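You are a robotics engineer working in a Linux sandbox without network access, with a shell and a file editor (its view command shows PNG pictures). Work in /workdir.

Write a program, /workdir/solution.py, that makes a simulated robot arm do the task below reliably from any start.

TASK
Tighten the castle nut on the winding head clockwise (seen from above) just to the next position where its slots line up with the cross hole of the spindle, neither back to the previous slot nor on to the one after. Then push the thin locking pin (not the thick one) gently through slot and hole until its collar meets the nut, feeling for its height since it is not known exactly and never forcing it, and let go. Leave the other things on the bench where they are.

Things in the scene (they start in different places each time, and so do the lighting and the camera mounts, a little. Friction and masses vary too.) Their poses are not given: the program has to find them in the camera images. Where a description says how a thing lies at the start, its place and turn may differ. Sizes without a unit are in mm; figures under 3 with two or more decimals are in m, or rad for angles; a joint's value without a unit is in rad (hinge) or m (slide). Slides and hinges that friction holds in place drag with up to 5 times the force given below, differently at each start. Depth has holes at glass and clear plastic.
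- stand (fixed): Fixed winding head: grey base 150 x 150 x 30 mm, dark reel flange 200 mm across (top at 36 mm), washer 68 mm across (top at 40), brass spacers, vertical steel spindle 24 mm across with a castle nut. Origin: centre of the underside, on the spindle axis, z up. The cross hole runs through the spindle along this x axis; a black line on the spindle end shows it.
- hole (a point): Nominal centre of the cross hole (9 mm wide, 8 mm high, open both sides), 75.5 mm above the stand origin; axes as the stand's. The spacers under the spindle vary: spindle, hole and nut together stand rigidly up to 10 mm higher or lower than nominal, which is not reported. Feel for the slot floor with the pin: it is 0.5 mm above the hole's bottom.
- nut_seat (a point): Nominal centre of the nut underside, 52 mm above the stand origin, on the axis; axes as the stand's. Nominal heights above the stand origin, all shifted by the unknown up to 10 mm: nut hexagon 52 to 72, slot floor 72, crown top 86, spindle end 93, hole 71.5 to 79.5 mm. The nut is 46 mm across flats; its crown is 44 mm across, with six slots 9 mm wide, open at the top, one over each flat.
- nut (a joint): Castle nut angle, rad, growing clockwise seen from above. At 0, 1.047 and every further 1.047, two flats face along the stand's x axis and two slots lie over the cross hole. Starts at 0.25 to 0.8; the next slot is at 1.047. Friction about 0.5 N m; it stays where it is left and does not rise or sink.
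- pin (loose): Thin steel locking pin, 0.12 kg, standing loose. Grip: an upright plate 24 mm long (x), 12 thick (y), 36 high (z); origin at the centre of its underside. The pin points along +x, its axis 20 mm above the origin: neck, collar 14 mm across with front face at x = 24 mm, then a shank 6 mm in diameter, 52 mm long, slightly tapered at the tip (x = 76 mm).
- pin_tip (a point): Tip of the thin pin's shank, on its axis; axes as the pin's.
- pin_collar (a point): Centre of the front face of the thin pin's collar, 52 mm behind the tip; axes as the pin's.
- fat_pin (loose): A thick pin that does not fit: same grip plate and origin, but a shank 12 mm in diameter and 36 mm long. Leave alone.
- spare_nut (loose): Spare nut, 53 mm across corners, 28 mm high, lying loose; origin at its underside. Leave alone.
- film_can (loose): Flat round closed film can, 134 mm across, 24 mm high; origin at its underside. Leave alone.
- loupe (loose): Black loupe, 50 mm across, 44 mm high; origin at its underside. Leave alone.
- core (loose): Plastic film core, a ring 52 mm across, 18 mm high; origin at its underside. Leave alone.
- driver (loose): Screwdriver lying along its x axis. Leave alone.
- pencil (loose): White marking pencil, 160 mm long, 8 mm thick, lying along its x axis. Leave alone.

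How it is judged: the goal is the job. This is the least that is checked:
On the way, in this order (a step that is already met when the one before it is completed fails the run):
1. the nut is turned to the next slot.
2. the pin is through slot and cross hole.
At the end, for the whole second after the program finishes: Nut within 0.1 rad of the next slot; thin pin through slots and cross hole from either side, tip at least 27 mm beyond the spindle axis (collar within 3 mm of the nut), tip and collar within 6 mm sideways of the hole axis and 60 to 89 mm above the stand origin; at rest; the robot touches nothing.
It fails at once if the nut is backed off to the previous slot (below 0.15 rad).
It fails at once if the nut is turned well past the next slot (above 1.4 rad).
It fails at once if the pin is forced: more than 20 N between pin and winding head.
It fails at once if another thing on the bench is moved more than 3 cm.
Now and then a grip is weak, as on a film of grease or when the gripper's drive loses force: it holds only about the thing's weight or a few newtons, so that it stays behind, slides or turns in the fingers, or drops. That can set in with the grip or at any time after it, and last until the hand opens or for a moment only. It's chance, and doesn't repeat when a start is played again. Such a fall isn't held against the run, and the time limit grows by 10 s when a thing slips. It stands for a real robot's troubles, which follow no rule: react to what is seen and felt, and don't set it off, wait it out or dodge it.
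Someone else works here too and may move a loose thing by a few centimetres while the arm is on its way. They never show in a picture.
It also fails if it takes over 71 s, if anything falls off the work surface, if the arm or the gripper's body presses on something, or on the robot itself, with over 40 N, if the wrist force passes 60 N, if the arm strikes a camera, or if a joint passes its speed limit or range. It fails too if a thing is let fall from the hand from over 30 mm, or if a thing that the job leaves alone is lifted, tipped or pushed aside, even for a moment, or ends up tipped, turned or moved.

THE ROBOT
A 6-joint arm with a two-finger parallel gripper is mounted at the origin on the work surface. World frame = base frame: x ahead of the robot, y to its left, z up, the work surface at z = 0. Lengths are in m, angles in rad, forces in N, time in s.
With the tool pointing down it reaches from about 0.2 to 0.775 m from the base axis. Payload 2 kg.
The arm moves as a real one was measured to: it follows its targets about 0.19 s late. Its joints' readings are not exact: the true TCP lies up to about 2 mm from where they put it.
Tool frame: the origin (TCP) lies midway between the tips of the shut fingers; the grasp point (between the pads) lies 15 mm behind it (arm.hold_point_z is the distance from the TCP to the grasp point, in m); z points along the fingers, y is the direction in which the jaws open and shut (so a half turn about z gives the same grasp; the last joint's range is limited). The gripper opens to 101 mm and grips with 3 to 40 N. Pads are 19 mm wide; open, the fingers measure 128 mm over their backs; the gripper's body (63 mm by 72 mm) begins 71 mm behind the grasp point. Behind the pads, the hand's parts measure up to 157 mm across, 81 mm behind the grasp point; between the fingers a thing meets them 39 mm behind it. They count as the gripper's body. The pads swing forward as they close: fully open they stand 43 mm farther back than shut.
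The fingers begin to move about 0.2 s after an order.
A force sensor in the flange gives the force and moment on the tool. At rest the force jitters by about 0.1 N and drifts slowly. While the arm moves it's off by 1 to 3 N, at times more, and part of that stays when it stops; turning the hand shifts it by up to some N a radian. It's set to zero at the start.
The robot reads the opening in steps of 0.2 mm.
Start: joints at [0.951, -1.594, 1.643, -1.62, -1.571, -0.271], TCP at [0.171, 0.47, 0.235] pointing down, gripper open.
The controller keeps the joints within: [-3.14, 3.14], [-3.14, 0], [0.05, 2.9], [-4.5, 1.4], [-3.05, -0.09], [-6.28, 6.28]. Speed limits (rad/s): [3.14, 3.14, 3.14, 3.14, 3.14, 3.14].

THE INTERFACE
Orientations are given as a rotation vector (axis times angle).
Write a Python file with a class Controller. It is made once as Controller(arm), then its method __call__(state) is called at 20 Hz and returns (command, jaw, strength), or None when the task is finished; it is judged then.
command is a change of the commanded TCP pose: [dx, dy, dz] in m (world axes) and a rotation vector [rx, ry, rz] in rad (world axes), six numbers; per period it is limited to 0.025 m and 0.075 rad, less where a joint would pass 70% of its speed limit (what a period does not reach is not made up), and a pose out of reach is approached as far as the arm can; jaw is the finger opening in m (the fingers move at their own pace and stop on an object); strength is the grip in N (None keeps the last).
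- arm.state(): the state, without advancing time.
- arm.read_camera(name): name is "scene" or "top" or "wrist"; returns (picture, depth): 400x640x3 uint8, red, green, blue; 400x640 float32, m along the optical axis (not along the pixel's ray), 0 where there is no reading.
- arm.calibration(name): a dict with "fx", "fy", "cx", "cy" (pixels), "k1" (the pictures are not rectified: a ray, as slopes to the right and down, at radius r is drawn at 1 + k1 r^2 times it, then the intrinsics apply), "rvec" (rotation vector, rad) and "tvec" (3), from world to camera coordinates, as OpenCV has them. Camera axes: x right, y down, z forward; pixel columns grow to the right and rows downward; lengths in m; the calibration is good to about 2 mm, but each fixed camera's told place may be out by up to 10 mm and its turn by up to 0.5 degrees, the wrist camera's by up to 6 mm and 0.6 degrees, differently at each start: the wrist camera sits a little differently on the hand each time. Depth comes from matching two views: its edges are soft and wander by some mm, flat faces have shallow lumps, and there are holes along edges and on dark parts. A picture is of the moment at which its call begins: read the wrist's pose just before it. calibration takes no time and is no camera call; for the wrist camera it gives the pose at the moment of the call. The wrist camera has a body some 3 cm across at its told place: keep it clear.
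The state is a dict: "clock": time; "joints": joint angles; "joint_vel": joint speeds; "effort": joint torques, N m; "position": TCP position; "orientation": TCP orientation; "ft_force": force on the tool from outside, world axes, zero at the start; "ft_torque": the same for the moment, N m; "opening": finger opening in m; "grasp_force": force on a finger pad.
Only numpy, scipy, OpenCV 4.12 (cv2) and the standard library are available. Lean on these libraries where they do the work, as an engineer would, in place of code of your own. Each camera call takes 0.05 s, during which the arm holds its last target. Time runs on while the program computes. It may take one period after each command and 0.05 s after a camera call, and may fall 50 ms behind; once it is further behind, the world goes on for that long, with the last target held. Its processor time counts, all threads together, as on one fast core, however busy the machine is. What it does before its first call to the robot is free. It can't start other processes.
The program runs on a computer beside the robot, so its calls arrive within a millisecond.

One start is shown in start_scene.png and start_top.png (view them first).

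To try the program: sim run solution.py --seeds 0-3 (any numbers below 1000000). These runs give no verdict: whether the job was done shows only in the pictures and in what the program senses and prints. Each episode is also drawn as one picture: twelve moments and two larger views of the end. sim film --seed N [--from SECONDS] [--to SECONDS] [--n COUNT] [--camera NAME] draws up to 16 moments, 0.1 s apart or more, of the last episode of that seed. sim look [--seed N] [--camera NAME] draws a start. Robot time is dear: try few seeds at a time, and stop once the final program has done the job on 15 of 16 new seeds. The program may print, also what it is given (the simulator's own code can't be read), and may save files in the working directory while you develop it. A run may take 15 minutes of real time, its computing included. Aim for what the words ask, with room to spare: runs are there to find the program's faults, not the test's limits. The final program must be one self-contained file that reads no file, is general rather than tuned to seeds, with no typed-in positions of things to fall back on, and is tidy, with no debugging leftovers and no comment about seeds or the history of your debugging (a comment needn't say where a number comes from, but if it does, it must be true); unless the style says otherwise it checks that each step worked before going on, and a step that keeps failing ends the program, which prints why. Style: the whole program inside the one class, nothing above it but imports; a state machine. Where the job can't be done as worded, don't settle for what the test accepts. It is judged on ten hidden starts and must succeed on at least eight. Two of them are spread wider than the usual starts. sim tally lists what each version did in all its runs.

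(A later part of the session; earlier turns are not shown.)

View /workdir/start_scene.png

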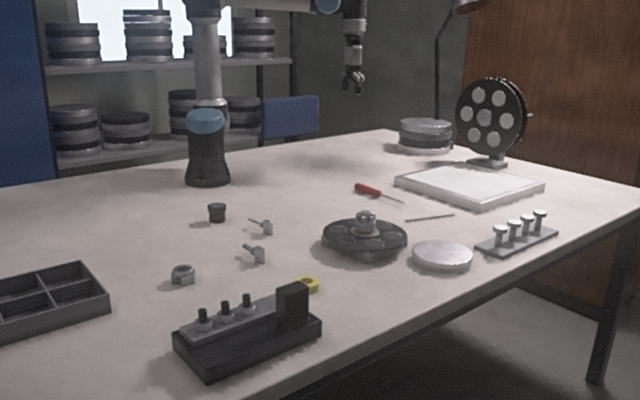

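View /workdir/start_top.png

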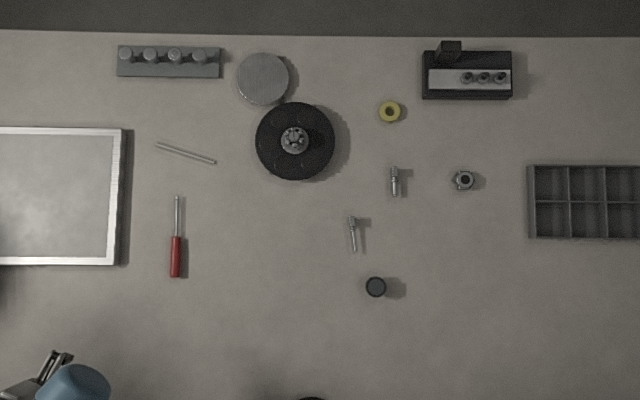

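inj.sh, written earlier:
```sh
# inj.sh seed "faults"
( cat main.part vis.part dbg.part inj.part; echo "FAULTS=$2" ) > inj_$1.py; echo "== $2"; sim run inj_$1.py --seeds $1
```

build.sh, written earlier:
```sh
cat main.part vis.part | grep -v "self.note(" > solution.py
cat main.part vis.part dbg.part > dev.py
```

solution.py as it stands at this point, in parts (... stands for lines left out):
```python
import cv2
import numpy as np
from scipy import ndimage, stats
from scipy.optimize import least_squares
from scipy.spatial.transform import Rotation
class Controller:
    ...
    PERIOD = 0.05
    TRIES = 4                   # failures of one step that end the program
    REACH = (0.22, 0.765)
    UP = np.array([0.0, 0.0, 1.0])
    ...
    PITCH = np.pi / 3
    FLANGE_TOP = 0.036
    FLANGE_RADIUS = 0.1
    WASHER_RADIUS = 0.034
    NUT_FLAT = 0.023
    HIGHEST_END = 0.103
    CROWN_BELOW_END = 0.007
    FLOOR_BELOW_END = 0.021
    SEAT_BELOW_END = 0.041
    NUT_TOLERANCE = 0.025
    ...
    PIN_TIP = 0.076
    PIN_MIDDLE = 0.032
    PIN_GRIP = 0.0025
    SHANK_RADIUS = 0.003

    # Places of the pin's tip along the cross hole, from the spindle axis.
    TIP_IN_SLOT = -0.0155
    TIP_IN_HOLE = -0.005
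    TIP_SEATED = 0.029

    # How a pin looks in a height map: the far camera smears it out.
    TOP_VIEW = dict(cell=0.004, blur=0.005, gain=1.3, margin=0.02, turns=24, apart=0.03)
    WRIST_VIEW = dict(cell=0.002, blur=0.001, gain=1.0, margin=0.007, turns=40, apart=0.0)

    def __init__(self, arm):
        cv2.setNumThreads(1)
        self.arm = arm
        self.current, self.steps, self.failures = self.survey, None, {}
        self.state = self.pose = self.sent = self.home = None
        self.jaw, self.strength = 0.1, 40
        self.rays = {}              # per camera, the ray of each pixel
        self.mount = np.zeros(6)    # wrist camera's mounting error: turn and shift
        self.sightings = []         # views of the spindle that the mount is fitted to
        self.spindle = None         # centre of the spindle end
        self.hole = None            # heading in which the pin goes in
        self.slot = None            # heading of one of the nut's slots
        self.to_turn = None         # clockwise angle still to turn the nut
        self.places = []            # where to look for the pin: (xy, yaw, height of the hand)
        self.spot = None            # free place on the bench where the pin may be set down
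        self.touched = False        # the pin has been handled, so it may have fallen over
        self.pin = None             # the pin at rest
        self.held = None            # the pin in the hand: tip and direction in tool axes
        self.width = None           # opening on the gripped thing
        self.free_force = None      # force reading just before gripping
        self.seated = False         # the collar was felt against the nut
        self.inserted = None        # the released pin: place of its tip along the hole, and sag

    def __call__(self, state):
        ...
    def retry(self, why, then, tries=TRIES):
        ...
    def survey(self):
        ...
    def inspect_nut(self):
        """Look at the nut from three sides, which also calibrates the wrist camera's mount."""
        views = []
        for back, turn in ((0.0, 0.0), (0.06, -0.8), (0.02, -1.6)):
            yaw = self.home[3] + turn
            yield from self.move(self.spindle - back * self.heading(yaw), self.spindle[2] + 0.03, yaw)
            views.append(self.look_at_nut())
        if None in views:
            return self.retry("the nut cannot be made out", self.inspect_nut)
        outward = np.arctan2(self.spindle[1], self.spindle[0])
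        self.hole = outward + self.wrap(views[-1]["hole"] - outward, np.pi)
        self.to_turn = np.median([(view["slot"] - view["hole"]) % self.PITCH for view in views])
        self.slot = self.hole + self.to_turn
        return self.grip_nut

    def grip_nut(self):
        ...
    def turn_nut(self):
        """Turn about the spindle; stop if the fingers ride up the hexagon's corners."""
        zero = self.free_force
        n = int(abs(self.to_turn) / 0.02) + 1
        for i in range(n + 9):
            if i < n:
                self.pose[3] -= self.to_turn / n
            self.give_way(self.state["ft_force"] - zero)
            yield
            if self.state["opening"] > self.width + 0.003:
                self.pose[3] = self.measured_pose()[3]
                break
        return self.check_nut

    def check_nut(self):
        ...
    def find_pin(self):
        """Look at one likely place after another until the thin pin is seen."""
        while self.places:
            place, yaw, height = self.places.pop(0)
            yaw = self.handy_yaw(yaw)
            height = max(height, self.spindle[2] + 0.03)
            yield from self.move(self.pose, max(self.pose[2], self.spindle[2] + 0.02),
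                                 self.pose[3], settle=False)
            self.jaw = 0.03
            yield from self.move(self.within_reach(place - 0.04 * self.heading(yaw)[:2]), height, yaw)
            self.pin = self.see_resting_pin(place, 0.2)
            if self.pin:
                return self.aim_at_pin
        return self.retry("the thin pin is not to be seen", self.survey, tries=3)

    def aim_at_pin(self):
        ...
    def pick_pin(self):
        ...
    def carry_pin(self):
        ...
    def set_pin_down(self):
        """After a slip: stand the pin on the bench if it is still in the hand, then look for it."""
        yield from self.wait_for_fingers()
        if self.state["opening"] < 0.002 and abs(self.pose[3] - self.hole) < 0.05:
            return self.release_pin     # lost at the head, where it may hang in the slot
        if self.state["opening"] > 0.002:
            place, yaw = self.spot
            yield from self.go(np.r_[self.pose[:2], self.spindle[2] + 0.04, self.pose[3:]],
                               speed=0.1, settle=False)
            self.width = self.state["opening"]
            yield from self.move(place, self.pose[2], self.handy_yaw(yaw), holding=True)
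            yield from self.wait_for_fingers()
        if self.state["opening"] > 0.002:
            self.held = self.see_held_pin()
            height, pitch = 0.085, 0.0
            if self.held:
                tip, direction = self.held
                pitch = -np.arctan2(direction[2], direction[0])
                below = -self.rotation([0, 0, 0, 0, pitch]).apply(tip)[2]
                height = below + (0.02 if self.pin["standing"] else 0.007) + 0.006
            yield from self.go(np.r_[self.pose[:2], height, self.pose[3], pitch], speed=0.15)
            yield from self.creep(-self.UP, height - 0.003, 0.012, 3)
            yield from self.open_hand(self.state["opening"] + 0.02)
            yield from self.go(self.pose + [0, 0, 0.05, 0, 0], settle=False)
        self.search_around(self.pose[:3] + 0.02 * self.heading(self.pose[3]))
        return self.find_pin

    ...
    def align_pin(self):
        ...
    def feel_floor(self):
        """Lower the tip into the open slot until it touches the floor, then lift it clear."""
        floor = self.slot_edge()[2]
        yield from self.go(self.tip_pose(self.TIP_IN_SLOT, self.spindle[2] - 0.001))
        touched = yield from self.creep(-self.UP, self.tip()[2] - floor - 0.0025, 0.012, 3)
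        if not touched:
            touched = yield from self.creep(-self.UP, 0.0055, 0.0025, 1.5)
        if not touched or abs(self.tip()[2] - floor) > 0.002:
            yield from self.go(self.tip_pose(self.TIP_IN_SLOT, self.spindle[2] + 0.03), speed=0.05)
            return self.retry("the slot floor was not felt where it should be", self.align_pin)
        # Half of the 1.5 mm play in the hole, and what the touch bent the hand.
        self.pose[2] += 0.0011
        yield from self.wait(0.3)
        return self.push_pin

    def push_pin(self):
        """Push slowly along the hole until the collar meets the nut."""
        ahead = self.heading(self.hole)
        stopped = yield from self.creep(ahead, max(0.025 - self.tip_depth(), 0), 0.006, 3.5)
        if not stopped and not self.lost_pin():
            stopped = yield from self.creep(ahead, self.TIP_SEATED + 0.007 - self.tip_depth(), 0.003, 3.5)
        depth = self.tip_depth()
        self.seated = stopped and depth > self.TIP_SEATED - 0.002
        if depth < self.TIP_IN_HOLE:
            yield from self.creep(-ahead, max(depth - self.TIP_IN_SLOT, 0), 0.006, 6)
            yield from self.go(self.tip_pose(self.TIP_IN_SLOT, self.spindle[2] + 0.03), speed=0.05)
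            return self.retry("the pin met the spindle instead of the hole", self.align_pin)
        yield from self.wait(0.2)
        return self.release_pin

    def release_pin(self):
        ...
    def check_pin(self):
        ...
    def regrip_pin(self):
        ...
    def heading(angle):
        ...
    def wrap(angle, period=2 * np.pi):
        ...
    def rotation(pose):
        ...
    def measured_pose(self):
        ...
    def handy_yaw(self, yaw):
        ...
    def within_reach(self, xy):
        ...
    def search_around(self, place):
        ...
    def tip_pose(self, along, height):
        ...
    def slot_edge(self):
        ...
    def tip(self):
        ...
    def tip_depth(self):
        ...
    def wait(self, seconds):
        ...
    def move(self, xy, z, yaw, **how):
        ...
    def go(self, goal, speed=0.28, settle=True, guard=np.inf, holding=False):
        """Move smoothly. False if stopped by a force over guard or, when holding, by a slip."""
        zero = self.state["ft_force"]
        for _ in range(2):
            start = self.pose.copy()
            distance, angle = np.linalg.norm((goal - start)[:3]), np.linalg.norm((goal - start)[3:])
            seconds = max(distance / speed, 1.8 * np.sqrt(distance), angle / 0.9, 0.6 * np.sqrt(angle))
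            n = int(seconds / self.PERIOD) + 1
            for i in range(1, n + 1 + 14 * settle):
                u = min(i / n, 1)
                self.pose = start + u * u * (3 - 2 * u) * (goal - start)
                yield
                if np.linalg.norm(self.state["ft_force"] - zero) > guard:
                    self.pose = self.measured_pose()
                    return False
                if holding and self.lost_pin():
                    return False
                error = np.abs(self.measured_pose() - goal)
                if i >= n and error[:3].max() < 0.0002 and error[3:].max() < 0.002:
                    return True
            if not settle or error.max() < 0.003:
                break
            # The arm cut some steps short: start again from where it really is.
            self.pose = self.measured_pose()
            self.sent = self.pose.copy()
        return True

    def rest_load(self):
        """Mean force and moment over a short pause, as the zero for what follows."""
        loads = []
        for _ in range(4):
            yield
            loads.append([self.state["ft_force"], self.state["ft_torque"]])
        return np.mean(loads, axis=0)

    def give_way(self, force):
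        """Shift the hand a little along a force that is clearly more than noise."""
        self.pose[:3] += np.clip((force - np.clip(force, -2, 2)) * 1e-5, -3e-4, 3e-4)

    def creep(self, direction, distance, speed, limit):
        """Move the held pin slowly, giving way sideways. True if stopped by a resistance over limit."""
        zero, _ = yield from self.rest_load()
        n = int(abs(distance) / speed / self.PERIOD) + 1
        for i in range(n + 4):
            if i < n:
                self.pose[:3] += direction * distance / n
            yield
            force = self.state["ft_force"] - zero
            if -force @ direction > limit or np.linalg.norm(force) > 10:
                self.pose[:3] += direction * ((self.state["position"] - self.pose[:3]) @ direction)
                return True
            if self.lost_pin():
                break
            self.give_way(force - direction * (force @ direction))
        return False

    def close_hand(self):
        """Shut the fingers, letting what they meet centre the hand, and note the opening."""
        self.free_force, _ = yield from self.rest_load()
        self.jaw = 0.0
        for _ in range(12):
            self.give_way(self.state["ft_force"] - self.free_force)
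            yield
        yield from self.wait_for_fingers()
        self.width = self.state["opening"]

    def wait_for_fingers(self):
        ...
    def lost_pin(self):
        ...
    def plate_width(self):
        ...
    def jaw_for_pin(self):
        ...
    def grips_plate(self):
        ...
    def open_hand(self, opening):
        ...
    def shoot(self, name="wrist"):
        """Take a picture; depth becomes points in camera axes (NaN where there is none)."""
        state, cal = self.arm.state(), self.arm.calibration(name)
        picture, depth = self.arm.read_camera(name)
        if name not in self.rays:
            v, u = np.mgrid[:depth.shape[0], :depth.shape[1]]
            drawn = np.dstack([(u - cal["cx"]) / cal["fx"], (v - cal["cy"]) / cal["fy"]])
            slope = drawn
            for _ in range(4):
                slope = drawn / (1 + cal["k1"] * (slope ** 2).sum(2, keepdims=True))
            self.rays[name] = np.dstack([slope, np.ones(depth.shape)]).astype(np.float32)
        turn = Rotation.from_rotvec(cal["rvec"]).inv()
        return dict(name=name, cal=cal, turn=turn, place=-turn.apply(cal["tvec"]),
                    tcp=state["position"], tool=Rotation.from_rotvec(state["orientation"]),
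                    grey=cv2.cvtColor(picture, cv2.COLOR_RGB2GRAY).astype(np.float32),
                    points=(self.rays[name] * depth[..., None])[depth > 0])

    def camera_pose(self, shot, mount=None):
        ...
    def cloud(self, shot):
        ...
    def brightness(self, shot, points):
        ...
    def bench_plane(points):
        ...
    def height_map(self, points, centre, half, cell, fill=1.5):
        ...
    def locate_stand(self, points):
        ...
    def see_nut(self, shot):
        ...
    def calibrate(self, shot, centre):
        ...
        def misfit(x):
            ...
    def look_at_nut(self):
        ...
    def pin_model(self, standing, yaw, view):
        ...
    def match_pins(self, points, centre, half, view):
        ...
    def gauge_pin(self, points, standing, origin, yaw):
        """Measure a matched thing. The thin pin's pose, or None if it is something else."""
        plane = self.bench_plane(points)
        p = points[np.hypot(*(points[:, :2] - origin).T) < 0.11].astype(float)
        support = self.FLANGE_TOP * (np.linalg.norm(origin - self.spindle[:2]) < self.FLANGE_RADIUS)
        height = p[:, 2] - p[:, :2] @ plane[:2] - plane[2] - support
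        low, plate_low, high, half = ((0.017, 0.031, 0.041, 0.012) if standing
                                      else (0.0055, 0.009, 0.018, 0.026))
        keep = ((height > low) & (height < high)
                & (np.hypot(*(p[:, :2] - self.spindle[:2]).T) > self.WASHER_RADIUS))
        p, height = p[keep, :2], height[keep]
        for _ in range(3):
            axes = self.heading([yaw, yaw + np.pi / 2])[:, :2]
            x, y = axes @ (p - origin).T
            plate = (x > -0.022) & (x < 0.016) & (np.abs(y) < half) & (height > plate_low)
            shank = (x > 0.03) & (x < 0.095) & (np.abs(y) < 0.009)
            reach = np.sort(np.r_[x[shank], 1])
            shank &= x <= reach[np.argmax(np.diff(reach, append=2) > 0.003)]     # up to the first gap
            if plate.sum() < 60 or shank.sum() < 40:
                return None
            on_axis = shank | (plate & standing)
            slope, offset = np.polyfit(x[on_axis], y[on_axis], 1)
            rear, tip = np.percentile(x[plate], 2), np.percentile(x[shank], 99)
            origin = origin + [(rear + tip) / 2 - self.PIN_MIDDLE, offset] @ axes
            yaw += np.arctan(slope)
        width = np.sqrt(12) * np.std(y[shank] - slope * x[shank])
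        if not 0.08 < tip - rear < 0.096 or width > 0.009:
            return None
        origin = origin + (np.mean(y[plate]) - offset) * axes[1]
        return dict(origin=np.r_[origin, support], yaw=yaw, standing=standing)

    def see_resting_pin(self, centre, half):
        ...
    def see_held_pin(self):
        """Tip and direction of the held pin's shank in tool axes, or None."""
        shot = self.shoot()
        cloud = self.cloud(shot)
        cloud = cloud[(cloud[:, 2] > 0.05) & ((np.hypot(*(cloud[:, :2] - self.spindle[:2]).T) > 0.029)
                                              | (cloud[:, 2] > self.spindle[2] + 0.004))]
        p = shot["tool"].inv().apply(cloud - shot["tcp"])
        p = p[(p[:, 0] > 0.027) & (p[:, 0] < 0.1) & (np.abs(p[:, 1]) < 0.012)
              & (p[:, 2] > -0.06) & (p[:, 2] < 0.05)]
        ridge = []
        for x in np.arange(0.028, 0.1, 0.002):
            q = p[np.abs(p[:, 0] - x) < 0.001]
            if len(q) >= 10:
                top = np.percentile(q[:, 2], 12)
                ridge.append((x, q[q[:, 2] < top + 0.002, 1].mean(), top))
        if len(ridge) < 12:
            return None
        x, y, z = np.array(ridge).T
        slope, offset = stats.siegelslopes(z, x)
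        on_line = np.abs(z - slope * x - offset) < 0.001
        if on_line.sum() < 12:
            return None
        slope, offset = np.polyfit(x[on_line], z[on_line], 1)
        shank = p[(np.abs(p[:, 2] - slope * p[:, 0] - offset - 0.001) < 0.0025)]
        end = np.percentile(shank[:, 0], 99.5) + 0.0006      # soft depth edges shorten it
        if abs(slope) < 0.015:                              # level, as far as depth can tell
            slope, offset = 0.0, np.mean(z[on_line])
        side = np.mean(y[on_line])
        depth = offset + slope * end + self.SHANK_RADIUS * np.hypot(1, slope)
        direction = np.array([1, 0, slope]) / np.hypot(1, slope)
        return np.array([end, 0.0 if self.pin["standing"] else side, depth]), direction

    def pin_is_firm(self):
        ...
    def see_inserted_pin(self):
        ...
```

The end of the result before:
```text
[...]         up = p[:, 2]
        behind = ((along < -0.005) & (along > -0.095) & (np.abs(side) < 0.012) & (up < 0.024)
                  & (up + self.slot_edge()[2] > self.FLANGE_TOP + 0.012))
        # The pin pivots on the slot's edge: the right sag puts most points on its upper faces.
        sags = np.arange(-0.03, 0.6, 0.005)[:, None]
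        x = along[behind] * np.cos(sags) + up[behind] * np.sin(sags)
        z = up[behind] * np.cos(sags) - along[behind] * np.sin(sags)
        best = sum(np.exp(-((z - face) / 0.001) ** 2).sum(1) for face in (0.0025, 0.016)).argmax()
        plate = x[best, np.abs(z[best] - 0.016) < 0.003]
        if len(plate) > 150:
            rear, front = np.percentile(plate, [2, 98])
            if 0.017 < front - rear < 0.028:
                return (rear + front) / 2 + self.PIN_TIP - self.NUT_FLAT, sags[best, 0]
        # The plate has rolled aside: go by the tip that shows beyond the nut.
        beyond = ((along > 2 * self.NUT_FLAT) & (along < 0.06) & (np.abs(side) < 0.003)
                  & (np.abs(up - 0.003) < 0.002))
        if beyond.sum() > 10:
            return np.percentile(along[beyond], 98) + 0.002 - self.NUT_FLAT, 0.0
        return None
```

```bash
cd /workdir; python3 - <<'E'
def rep(s,a,b):
    assert a in s,a
    return s.replace(a,b)
s=open('main.part').read()
a=s.index("    def rest_load");b=s.index("    def give_way")
s=s[:a]+'''    def rest_force(self):
        """Mean force over a short pause, as the zero for what follows."""
        forces = []
        for _ in range(4):
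            yield
            forces.append(self.state["ft_force"])
        return np.mean(forces, axis=0)

'''+s[b:]
s=rep(s,"zero, _ = yield from self.rest_load()","zero = yield from self.rest_force()")
s=rep(s,"self.free_force, _ = yield from self.rest_load()","self.free_force = yield from self.rest_force()")
s=rep(s,"        yield from self.wait(0.2)\n        return self.release_pin","        return self.release_pin")
s=rep(s,"        if depth < self.TIP_IN_HOLE:","        yield from self.wait(0.3)\n        if depth < self.TIP_IN_HOLE:")
s=rep(s,"np.r_[self.pose[:2], self.spindle[2] + 0.04, self.pose[3:]]","np.r_[self.pose[:2], self.spindle[2] + 0.055, self.pose[3:]]")
s=rep(s,'''            yield from self.move(self.spindle - back * self.heading(yaw), self.spindle[2] + 0.03, yaw)
''','''            place = self.spindle - back * self.heading(yaw)
            yield from self.move(place, self.spindle[2] + 0.03, yaw)
''')
s=rep(s,'''            yield from self.move(self.within_reach(place - 0.04 * self.heading(yaw)[:2]), height, yaw)
''','''            viewpoint = self.within_reach(place - 0.04 * self.heading(yaw)[:2])
            yield from self.move(viewpoint, height, yaw)
''')
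s=rep(s,'''            stopped = yield from self.creep(ahead, self.TIP_SEATED + 0.007 - self.tip_depth(), 0.003, 3.5)
''','''            rest = self.TIP_SEATED + 0.007 - self.tip_depth()
            stopped = yield from self.creep(ahead, rest, 0.003, 3.5)
''')
s=rep(s,'''            distance, angle = np.linalg.norm((goal - start)[:3]), np.linalg.norm((goal - start)[3:])
            seconds = max(distance / speed, 1.8 * np.sqrt(distance), angle / 0.9, 0.6 * np.sqrt(angle))
''','''            way, angle = np.linalg.norm((goal - start)[:3]), np.linalg.norm((goal - start)[3:])
            seconds = max(way / speed, 1.8 * np.sqrt(way), angle / 0.9, 0.6 * np.sqrt(angle))
''')
s=rep(s,"True if stopped by a resistance over limit.","True if a force over limit stops it.")
s=rep(s,"        self.state = self.pose = self.sent = self.home = None\n","""        self.state = None           # latest reading of the robot
        self.pose = None            # commanded pose
        self.sent = None            # commanded pose at the end of the last period
        self.home = None            # start pose, which leaves the top camera a clear view
""")
s=rep(s,"        zero = self.free_force\n","").replace('self.give_way(self.state["ft_force"] - zero)\n            yield\n            if self.state["opening"] >','self.give_way(self.state["ft_force"] - self.free_force)\n            yield\n            if self.state["opening"] >')
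s=rep(s,"    # How a pin looks in a height map: the far camera smears it out.\n","""    # Template matching in height maps: grid cell, blur and gain of the model (the far camera
    # smears a pin out), clear margin round it, headings tried, least distance between matches.
""")
open('main.part','w').write(s)
s=open('vis.part').read()
s=rep(s,"depth becomes points in camera axes (NaN where there is none).","its depth readings become points in camera axes.")
s=rep(s,'''            reach = np.sort(np.r_[x[shank], 1])
            shank &= x <= reach[np.argmax(np.diff(reach, append=2) > 0.003)]     # up to the first gap
''','''            # The shank ends at the first gap; what lies beyond is another thing.
            reach = np.sort(np.r_[x[shank], 1])
            shank &= x <= reach[np.argmax(np.diff(reach, append=2) > 0.003)]
''')
s=rep(s,'''        cloud = cloud[(cloud[:, 2] > 0.05) & ((np.hypot(*(cloud[:, :2] - self.spindle[:2]).T) > 0.029)
                                              | (cloud[:, 2] > self.spindle[2] + 0.004))]
''','''        over_nut = np.hypot(*(cloud[:, :2] - self.spindle[:2]).T) < 0.029
        cloud = cloud[cloud[:, 2] > np.where(over_nut, self.spindle[2] + 0.004, 0.05)]
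''')
open('vis.part','w').write(s)
s=open('inj.part').read()
s=rep(s,"        return c, jaw, k","        if ('nut',0,'soft') in FAULTS and 'nut' in n: k=15\n        return c, jaw, k")
open('inj.part','w').write(s)
E
bash build.sh; awk 'length>100{print FILENAME": "FNR": "length}' solution.py; bash inj.sh 6 "[('nut',0,'soft')]"
```

```text
== [('nut',0,'soft')]
seed 6: ran (41.86 s, 0.21 s of it while the program computed)
  peaks (forces smoothed over 0.04 s; joint_speed as a share of its limit): {'wrist_N': 5.11, 'joint_speed': 0.5}
  printed:
    8.5 nut 0.0456 0.4527
    10.1 turned 0.0456 1.1734
    12.0 left 0.0152
    16.1 gauge True [ 0.6854 -0.176 ] 2.6353 0.0835 0.0048
    17.1 gauge True [ 0.6856 -0.1768] 2.6262 0.0859 0.005
    19.4 pin 0.0109 37.2421
    24.4 again [([-0.0001,  0.0002,  0.0002]), 2.9913]
    29.1 floor True -0.0004
    38.5 push True 0.029
    40.5 inserted -0.0338 -0.0125 0.075 466
    40.5 depth [0.0299, 0.075] True
    Done: the nut is at the next slot and the pin is in up to its collar.
    logs/69216.pkl
seed 6 drawn, picture: /workdir/pics/film_35_6.png
1 run
```

```bash
cd /workdir; sim run solution.py --seeds 1000-1007
```

```text
seed 1000: ran (45.24 s, 0.24 s of it while the program computed)
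  peaks (forces smoothed over 0.04 s; joint_speed as a share of its limit): {'wrist_N': 6.97, 'joint_speed': 0.42}; upsets: ['pin was moved 30 mm at 2.0 s']
  printed:
    18.5 s: the pin is not gripped firmly by its plate; trying again.
    Done: the nut is at the next slot and the pin is in up to its collar.
seed 1001: ran (42.88 s, 0.17 s of it while the program computed)
  peaks (forces smoothed over 0.04 s; joint_speed as a share of its limit): {'wrist_N': 13.15, 'joint_speed': 0.49}; upsets: ['pin was moved 31 mm at 14.8 s']
  printed:
    Done: the nut is at the next slot and the pin is in up to its collar.
seed 1002: ran (41.39 s, 0.19 s of it while the program computed)
  peaks (forces smoothed over 0.04 s; joint_speed as a share of its limit): {'wrist_N': 8.78, 'joint_speed': 0.43}
  printed:
    Done: the nut is at the next slot and the pin is in up to its collar.
seed 1003: ran (41.13 s, 0.18 s of it while the program computed)
  peaks (forces smoothed over 0.04 s; joint_speed as a share of its limit): {'wrist_N': 9.46, 'joint_speed': 0.45}; upsets: ['pin was moved 34 mm at 2.4 s']
  printed:
    Done: the nut is at the next slot and the pin is in up to its collar.
seed 1004: ran (40.26 s, 0.16 s of it while the program computed)
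  peaks (forces smoothed over 0.04 s; joint_speed as a share of its limit): {'wrist_N': 11.08, 'joint_speed': 0.44}; upsets: ['pin was moved 32 mm at 6.6 s']
  printed:
    Done: the nut is at the next slot and the pin is in up to its collar.
seed 1005: ran (40.93 s, 0.17 s of it while the program computed)
  peaks (forces smoothed over 0.04 s; joint_speed as a share of its limit): {'wrist_N': 10.74, 'joint_speed': 0.49}
  printed:
    Done: the nut is at the next slot and the pin is in up to its collar.
seed 1006: ran (66.81 s, 0.26 s of it while the program computed)
  peaks (forces smoothed over 0.04 s; joint_speed as a share of its limit): {'wrist_N': 8.69, 'joint_speed': 0.42}; upsets: ['pin was moved 27 mm at 13.8 s']
  printed:
    31.1 s: the slot floor was not felt where it should be; trying again.
    31.1 s: the pin moved in the fingers; trying again.
    Done: the nut is at the next slot and the pin is in up to its collar.
seed 1007: ran (42.46 s, 0.21 s of it while the program computed)
  peaks (forces smoothed over 0.04 s; joint_speed as a share of its limit): {'wrist_N': 10.26, 'joint_speed': 0.43}; upsets: ['pin was moved 19 mm at 13.0 s']
  printed:
    Done: the nut is at the next slot and the pin is in up to its collar.
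seed 1000 drawn, picture: /workdir/pics/film_43_1000.png
seed 1001 drawn, picture: /workdir/pics/film_43_1001.png
seed 1002 drawn, picture: /workdir/pics/film_43_1002.png
seed 1003 drawn, picture: /workdir/pics/film_43_1003.png
seed 1004 drawn, picture: /workdir/pics/film_43_1004.png
seed 1005 drawn, picture: /workdir/pics/film_43_1005.png
seed 1006 drawn, picture: /workdir/pics/film_43_1006.png
seed 1007 drawn, picture: /workdir/pics/film_43_1007.png
8 run
```

```bash
cd /workdir; cat > ends.py <<'E'
import cv2,sys,numpy as np
o=[cv2.resize(cv2.imread(f)[675+40:675+300,170:430],None,fx=1.5,fy=1.5,interpolation=cv2.INTER_CUBIC) for f in sys.argv[1:]]
cv2.imwrite('m.png',np.vstack([np.hstack(o[:4]),np.hstack(o[4:])]))
E
python3 ends.py pics/film_43_100?.png; sim film --seed 1006 --from 24 --to 44 --n 12 --camera wrist
```

View /workdir/m.png

```text
picture: /workdir/pics/part_0_1006.png
```

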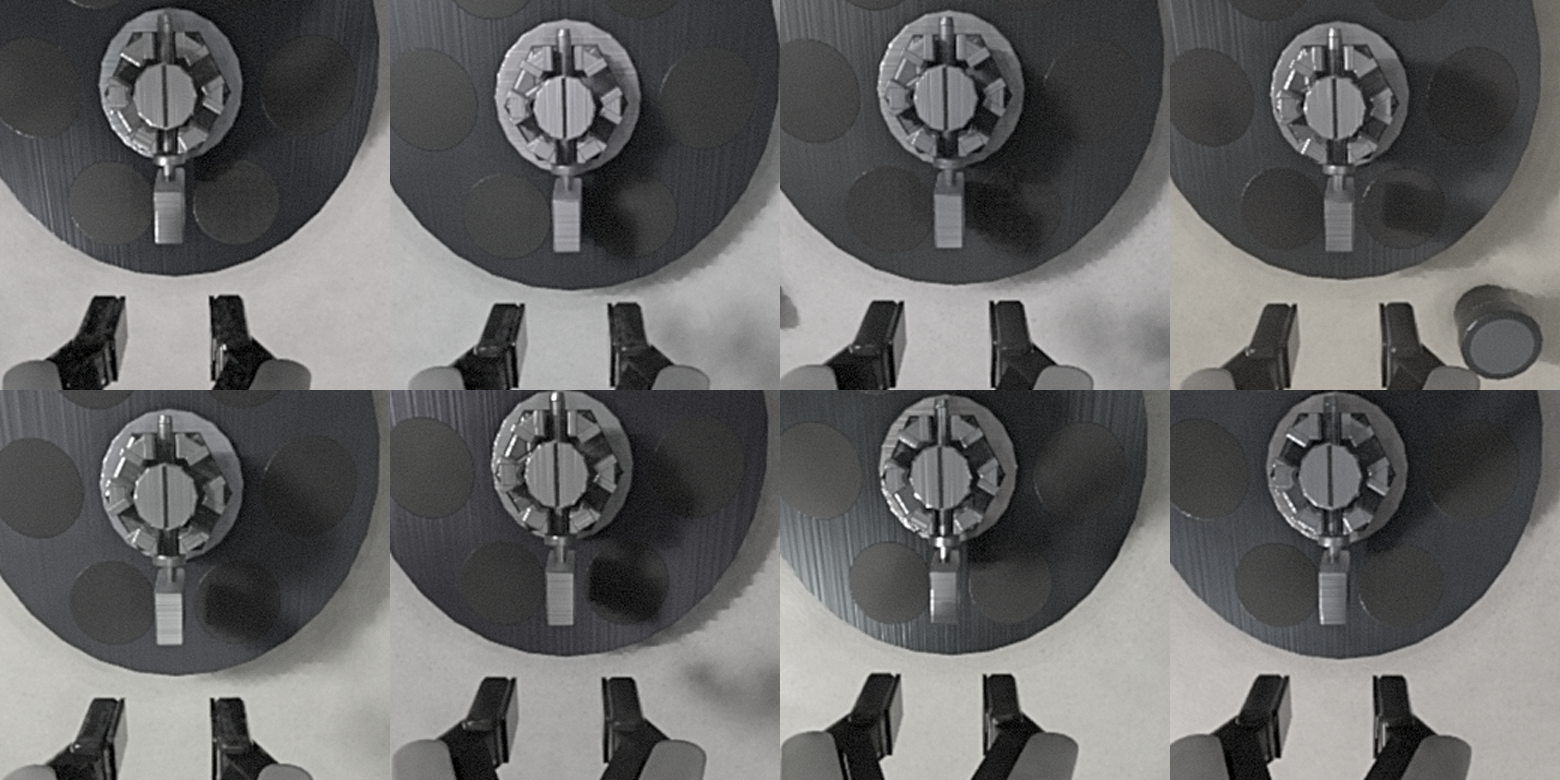

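View /workdir/pics/part_0_1006.png

```bash
cd /workdir; sim run solution.py --seeds 1008-1015 | tee out.txt; python3 ends.py $(grep -o '/workdir/pics/film.*png' out.txt)
```

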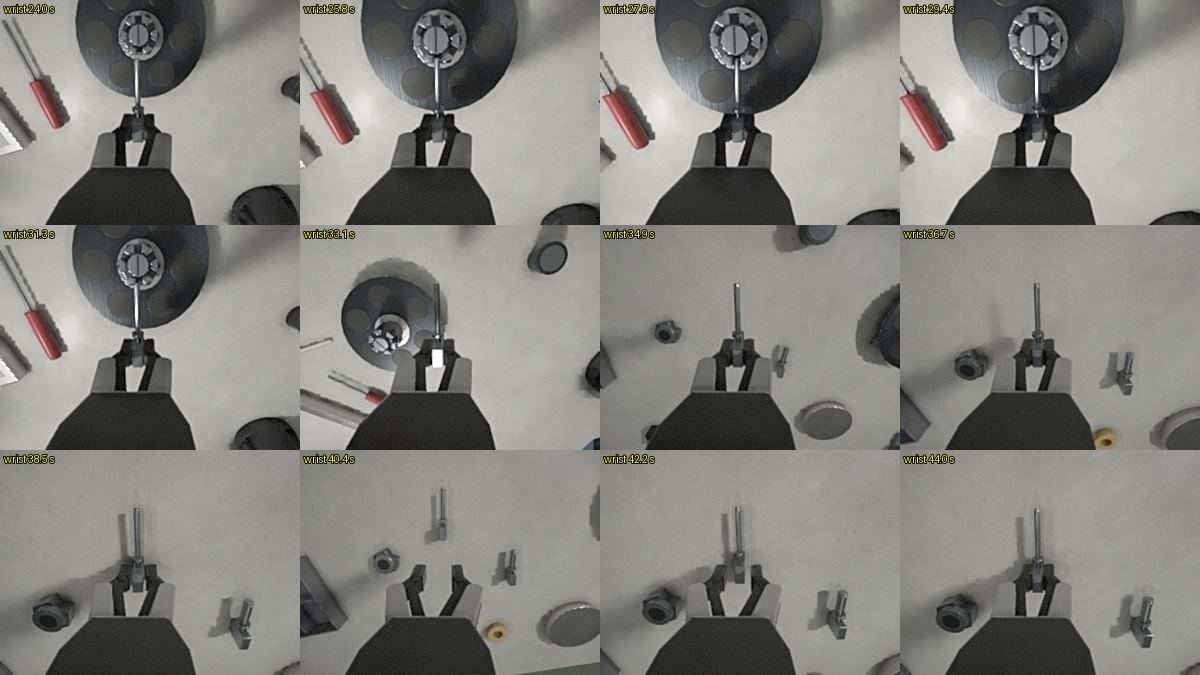

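```text
seed 1008: ran (40.58 s, 0.17 s of it while the program computed)
  peaks (forces smoothed over 0.04 s; joint_speed as a share of its limit): {'wrist_N': 12.74, 'joint_speed': 0.56}; upsets: ['pin was moved 19 mm at 13.7 s']
  printed:
    Done: the nut is at the next slot and the pin is in up to its collar.
seed 1009: ran (40.73 s, 0.18 s of it while the program computed)
  peaks (forces smoothed over 0.04 s; joint_speed as a share of its limit): {'wrist_N': 8.8, 'joint_speed': 0.43}; upsets: ['pin was moved 32 mm at 6.2 s']
  printed:
    Done: the nut is at the next slot and the pin is in up to its collar.
seed 1010: ran (40.23 s, 0.18 s of it while the program computed)
  peaks (forces smoothed over 0.04 s; joint_speed as a share of its limit): {'wrist_N': 13.98, 'joint_speed': 0.43}
  printed:
    Done: the nut is at the next slot and the pin is in up to its collar.
seed 1011: ran (40.47 s, 0.17 s of it while the program computed)
  peaks (forces smoothed over 0.04 s; joint_speed as a share of its limit): {'wrist_N': 9.64, 'joint_speed': 0.43}; upsets: ['pin was moved 32 mm at 13.5 s']
  printed:
    Done: the nut is at the next slot and the pin is in up to its collar.
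seed 1012: ran (40.76 s, 0.21 s of it while the program computed)
  peaks (forces smoothed over 0.04 s; joint_speed as a share of its limit): {'wrist_N': 13.56, 'joint_speed': 0.44}
  printed:
    Done: the nut is at the next slot and the pin is in up to its collar.
seed 1013: ran (42.15 s, 0.2 s of it while the program computed)
  peaks (forces smoothed over 0.04 s; joint_speed as a share of its limit): {'wrist_N': 8.01, 'joint_speed': 0.43}; upsets: ['pin was moved 30 mm at 14.4 s']
  printed:
    Done: the nut is at the next slot and the pin is in up to its collar.
seed 1014: ran (42.01 s, 0.21 s of it while the program computed)
  peaks (forces smoothed over 0.04 s; joint_speed as a share of its limit): {'wrist_N': 10.4, 'joint_speed': 0.43}
  printed:
    Done: the nut is at the next slot and the pin is in up to its collar.
seed 1015: ran (42.13 s, 0.18 s of it while the program computed)
  peaks (forces smoothed over 0.04 s; joint_speed as a share of its limit): {'wrist_N': 10.19, 'joint_speed': 0.44}; upsets: ['pin was moved 29 mm at 13.7 s']
  printed:
    Done: the nut is at the next slot and the pin is in up to its collar.
seed 1008 drawn, picture: /workdir/pics/film_51_1008.png
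seed 1009 drawn, picture: /workdir/pics/film_51_1009.png
seed 1010 drawn, picture: /workdir/pics/film_51_1010.png
seed 1011 drawn, picture: /workdir/pics/film_51_1011.png
seed 1012 drawn, picture: /workdir/pics/film_51_1012.png
seed 1013 drawn, picture: /workdir/pics/film_51_1013.png
seed 1014 drawn, picture: /workdir/pics/film_51_1014.png
seed 1015 drawn, picture: /workdir/pics/film_51_1015.png
8 run
```

View /workdir/m.png

```bash
cd /workdir; sim tally | tail -25; grep -nE "note|pickle|open\(|seed" solution.py; head -8 solution.py; mkdir -p dev && mv *.part *.sh *.pkl inj_*.py probe*.py t[0-9].py tr.py v1.py vv.py util.py mont.py shots.py ends.py dev.py order out.txt m2.png logs tops dev/; ls
```

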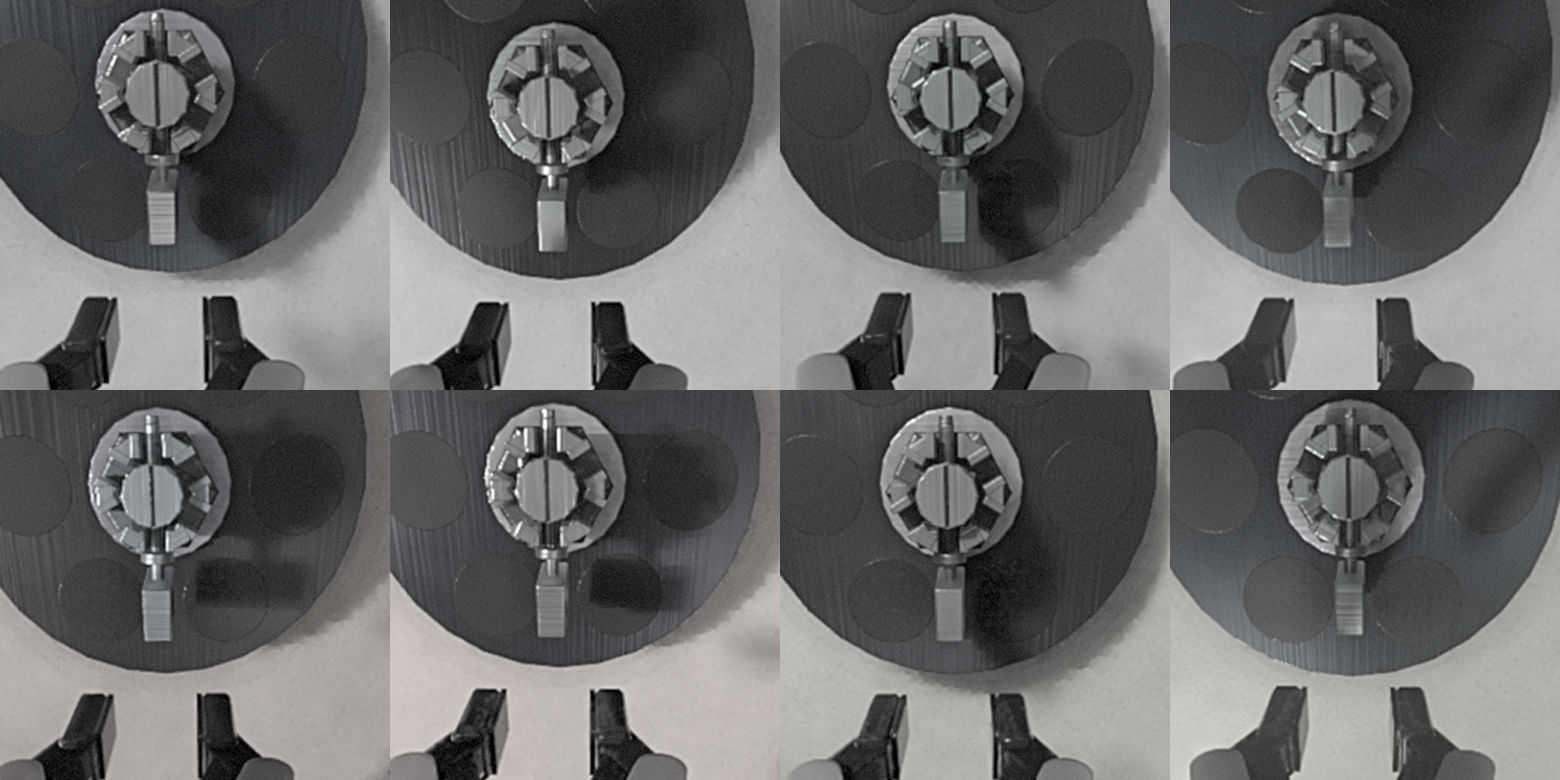

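```text
versions 1-6: 24 runs
version 7, inj_13.py: 1 runs, on seeds 13; peak wrist force 10 N, highest fall 66 mm, largest shift of a thing to be left alone 0 mm
version 8, inj_14.py: 1 runs, on seeds 14; peak wrist force 16 N, highest fall 1 mm, largest shift of a thing to be left alone 0 mm
version 9, inj_15.py: 1 runs, on seeds 15; peak wrist force 12 N, highest fall 6 mm, largest shift of a thing to be left alone 0 mm
version 10, inj_16.py: 1 runs, on seeds 16; peak wrist force 9 N, highest fall 2 mm, largest shift of a thing to be left alone 0 mm
version 11, inj_16.py: 1 runs, on seeds 16; peak wrist force 9 N, highest fall 4 mm, largest shift of a thing to be left alone 0 mm
version 12, inj_17.py: 1 runs, on seeds 17; peak wrist force 7 N, highest fall 26 mm, largest shift of a thing to be left alone 0 mm
version 13, inj_18.py: 1 runs, on seeds 18; peak wrist force 9 N, highest fall 14 mm, largest shift of a thing to be left alone 0 mm
version 14, inj_17.py: 1 runs, on seeds 17; peak wrist force 7 N, highest fall 27 mm, largest shift of a thing to be left alone 0 mm
version 15, inj_19.py: 1 runs, on seeds 19; peak wrist force 12 N, highest fall 65 mm, largest shift of a thing to be left alone 0 mm
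version 16, inj_20.py: 1 runs, on seeds 20; peak wrist force 15 N, highest fall 0 mm, largest shift of a thing to be left alone 0 mm
version 17, inj_6.py: 1 runs, on seeds 6; peak wrist force 5 N, highest fall 0 mm, largest shift of a thing to be left alone 0 mm
version 18, solution.py as it stands: 16 runs, on seeds 1000-1015; peak wrist force 14 N, highest fall 1 mm, largest shift of a thing to be left alone 0 mm
490:        """Shut the fingers, letting what they meet centre the hand, and note the opening."""
import cv2
import numpy as np
from scipy import ndimage, stats
from scipy.optimize import least_squares
from scipy.spatial.transform import Rotation


class Controller:
dev
m.png
pics
solution.py
start_scene.png
start_top.png
```

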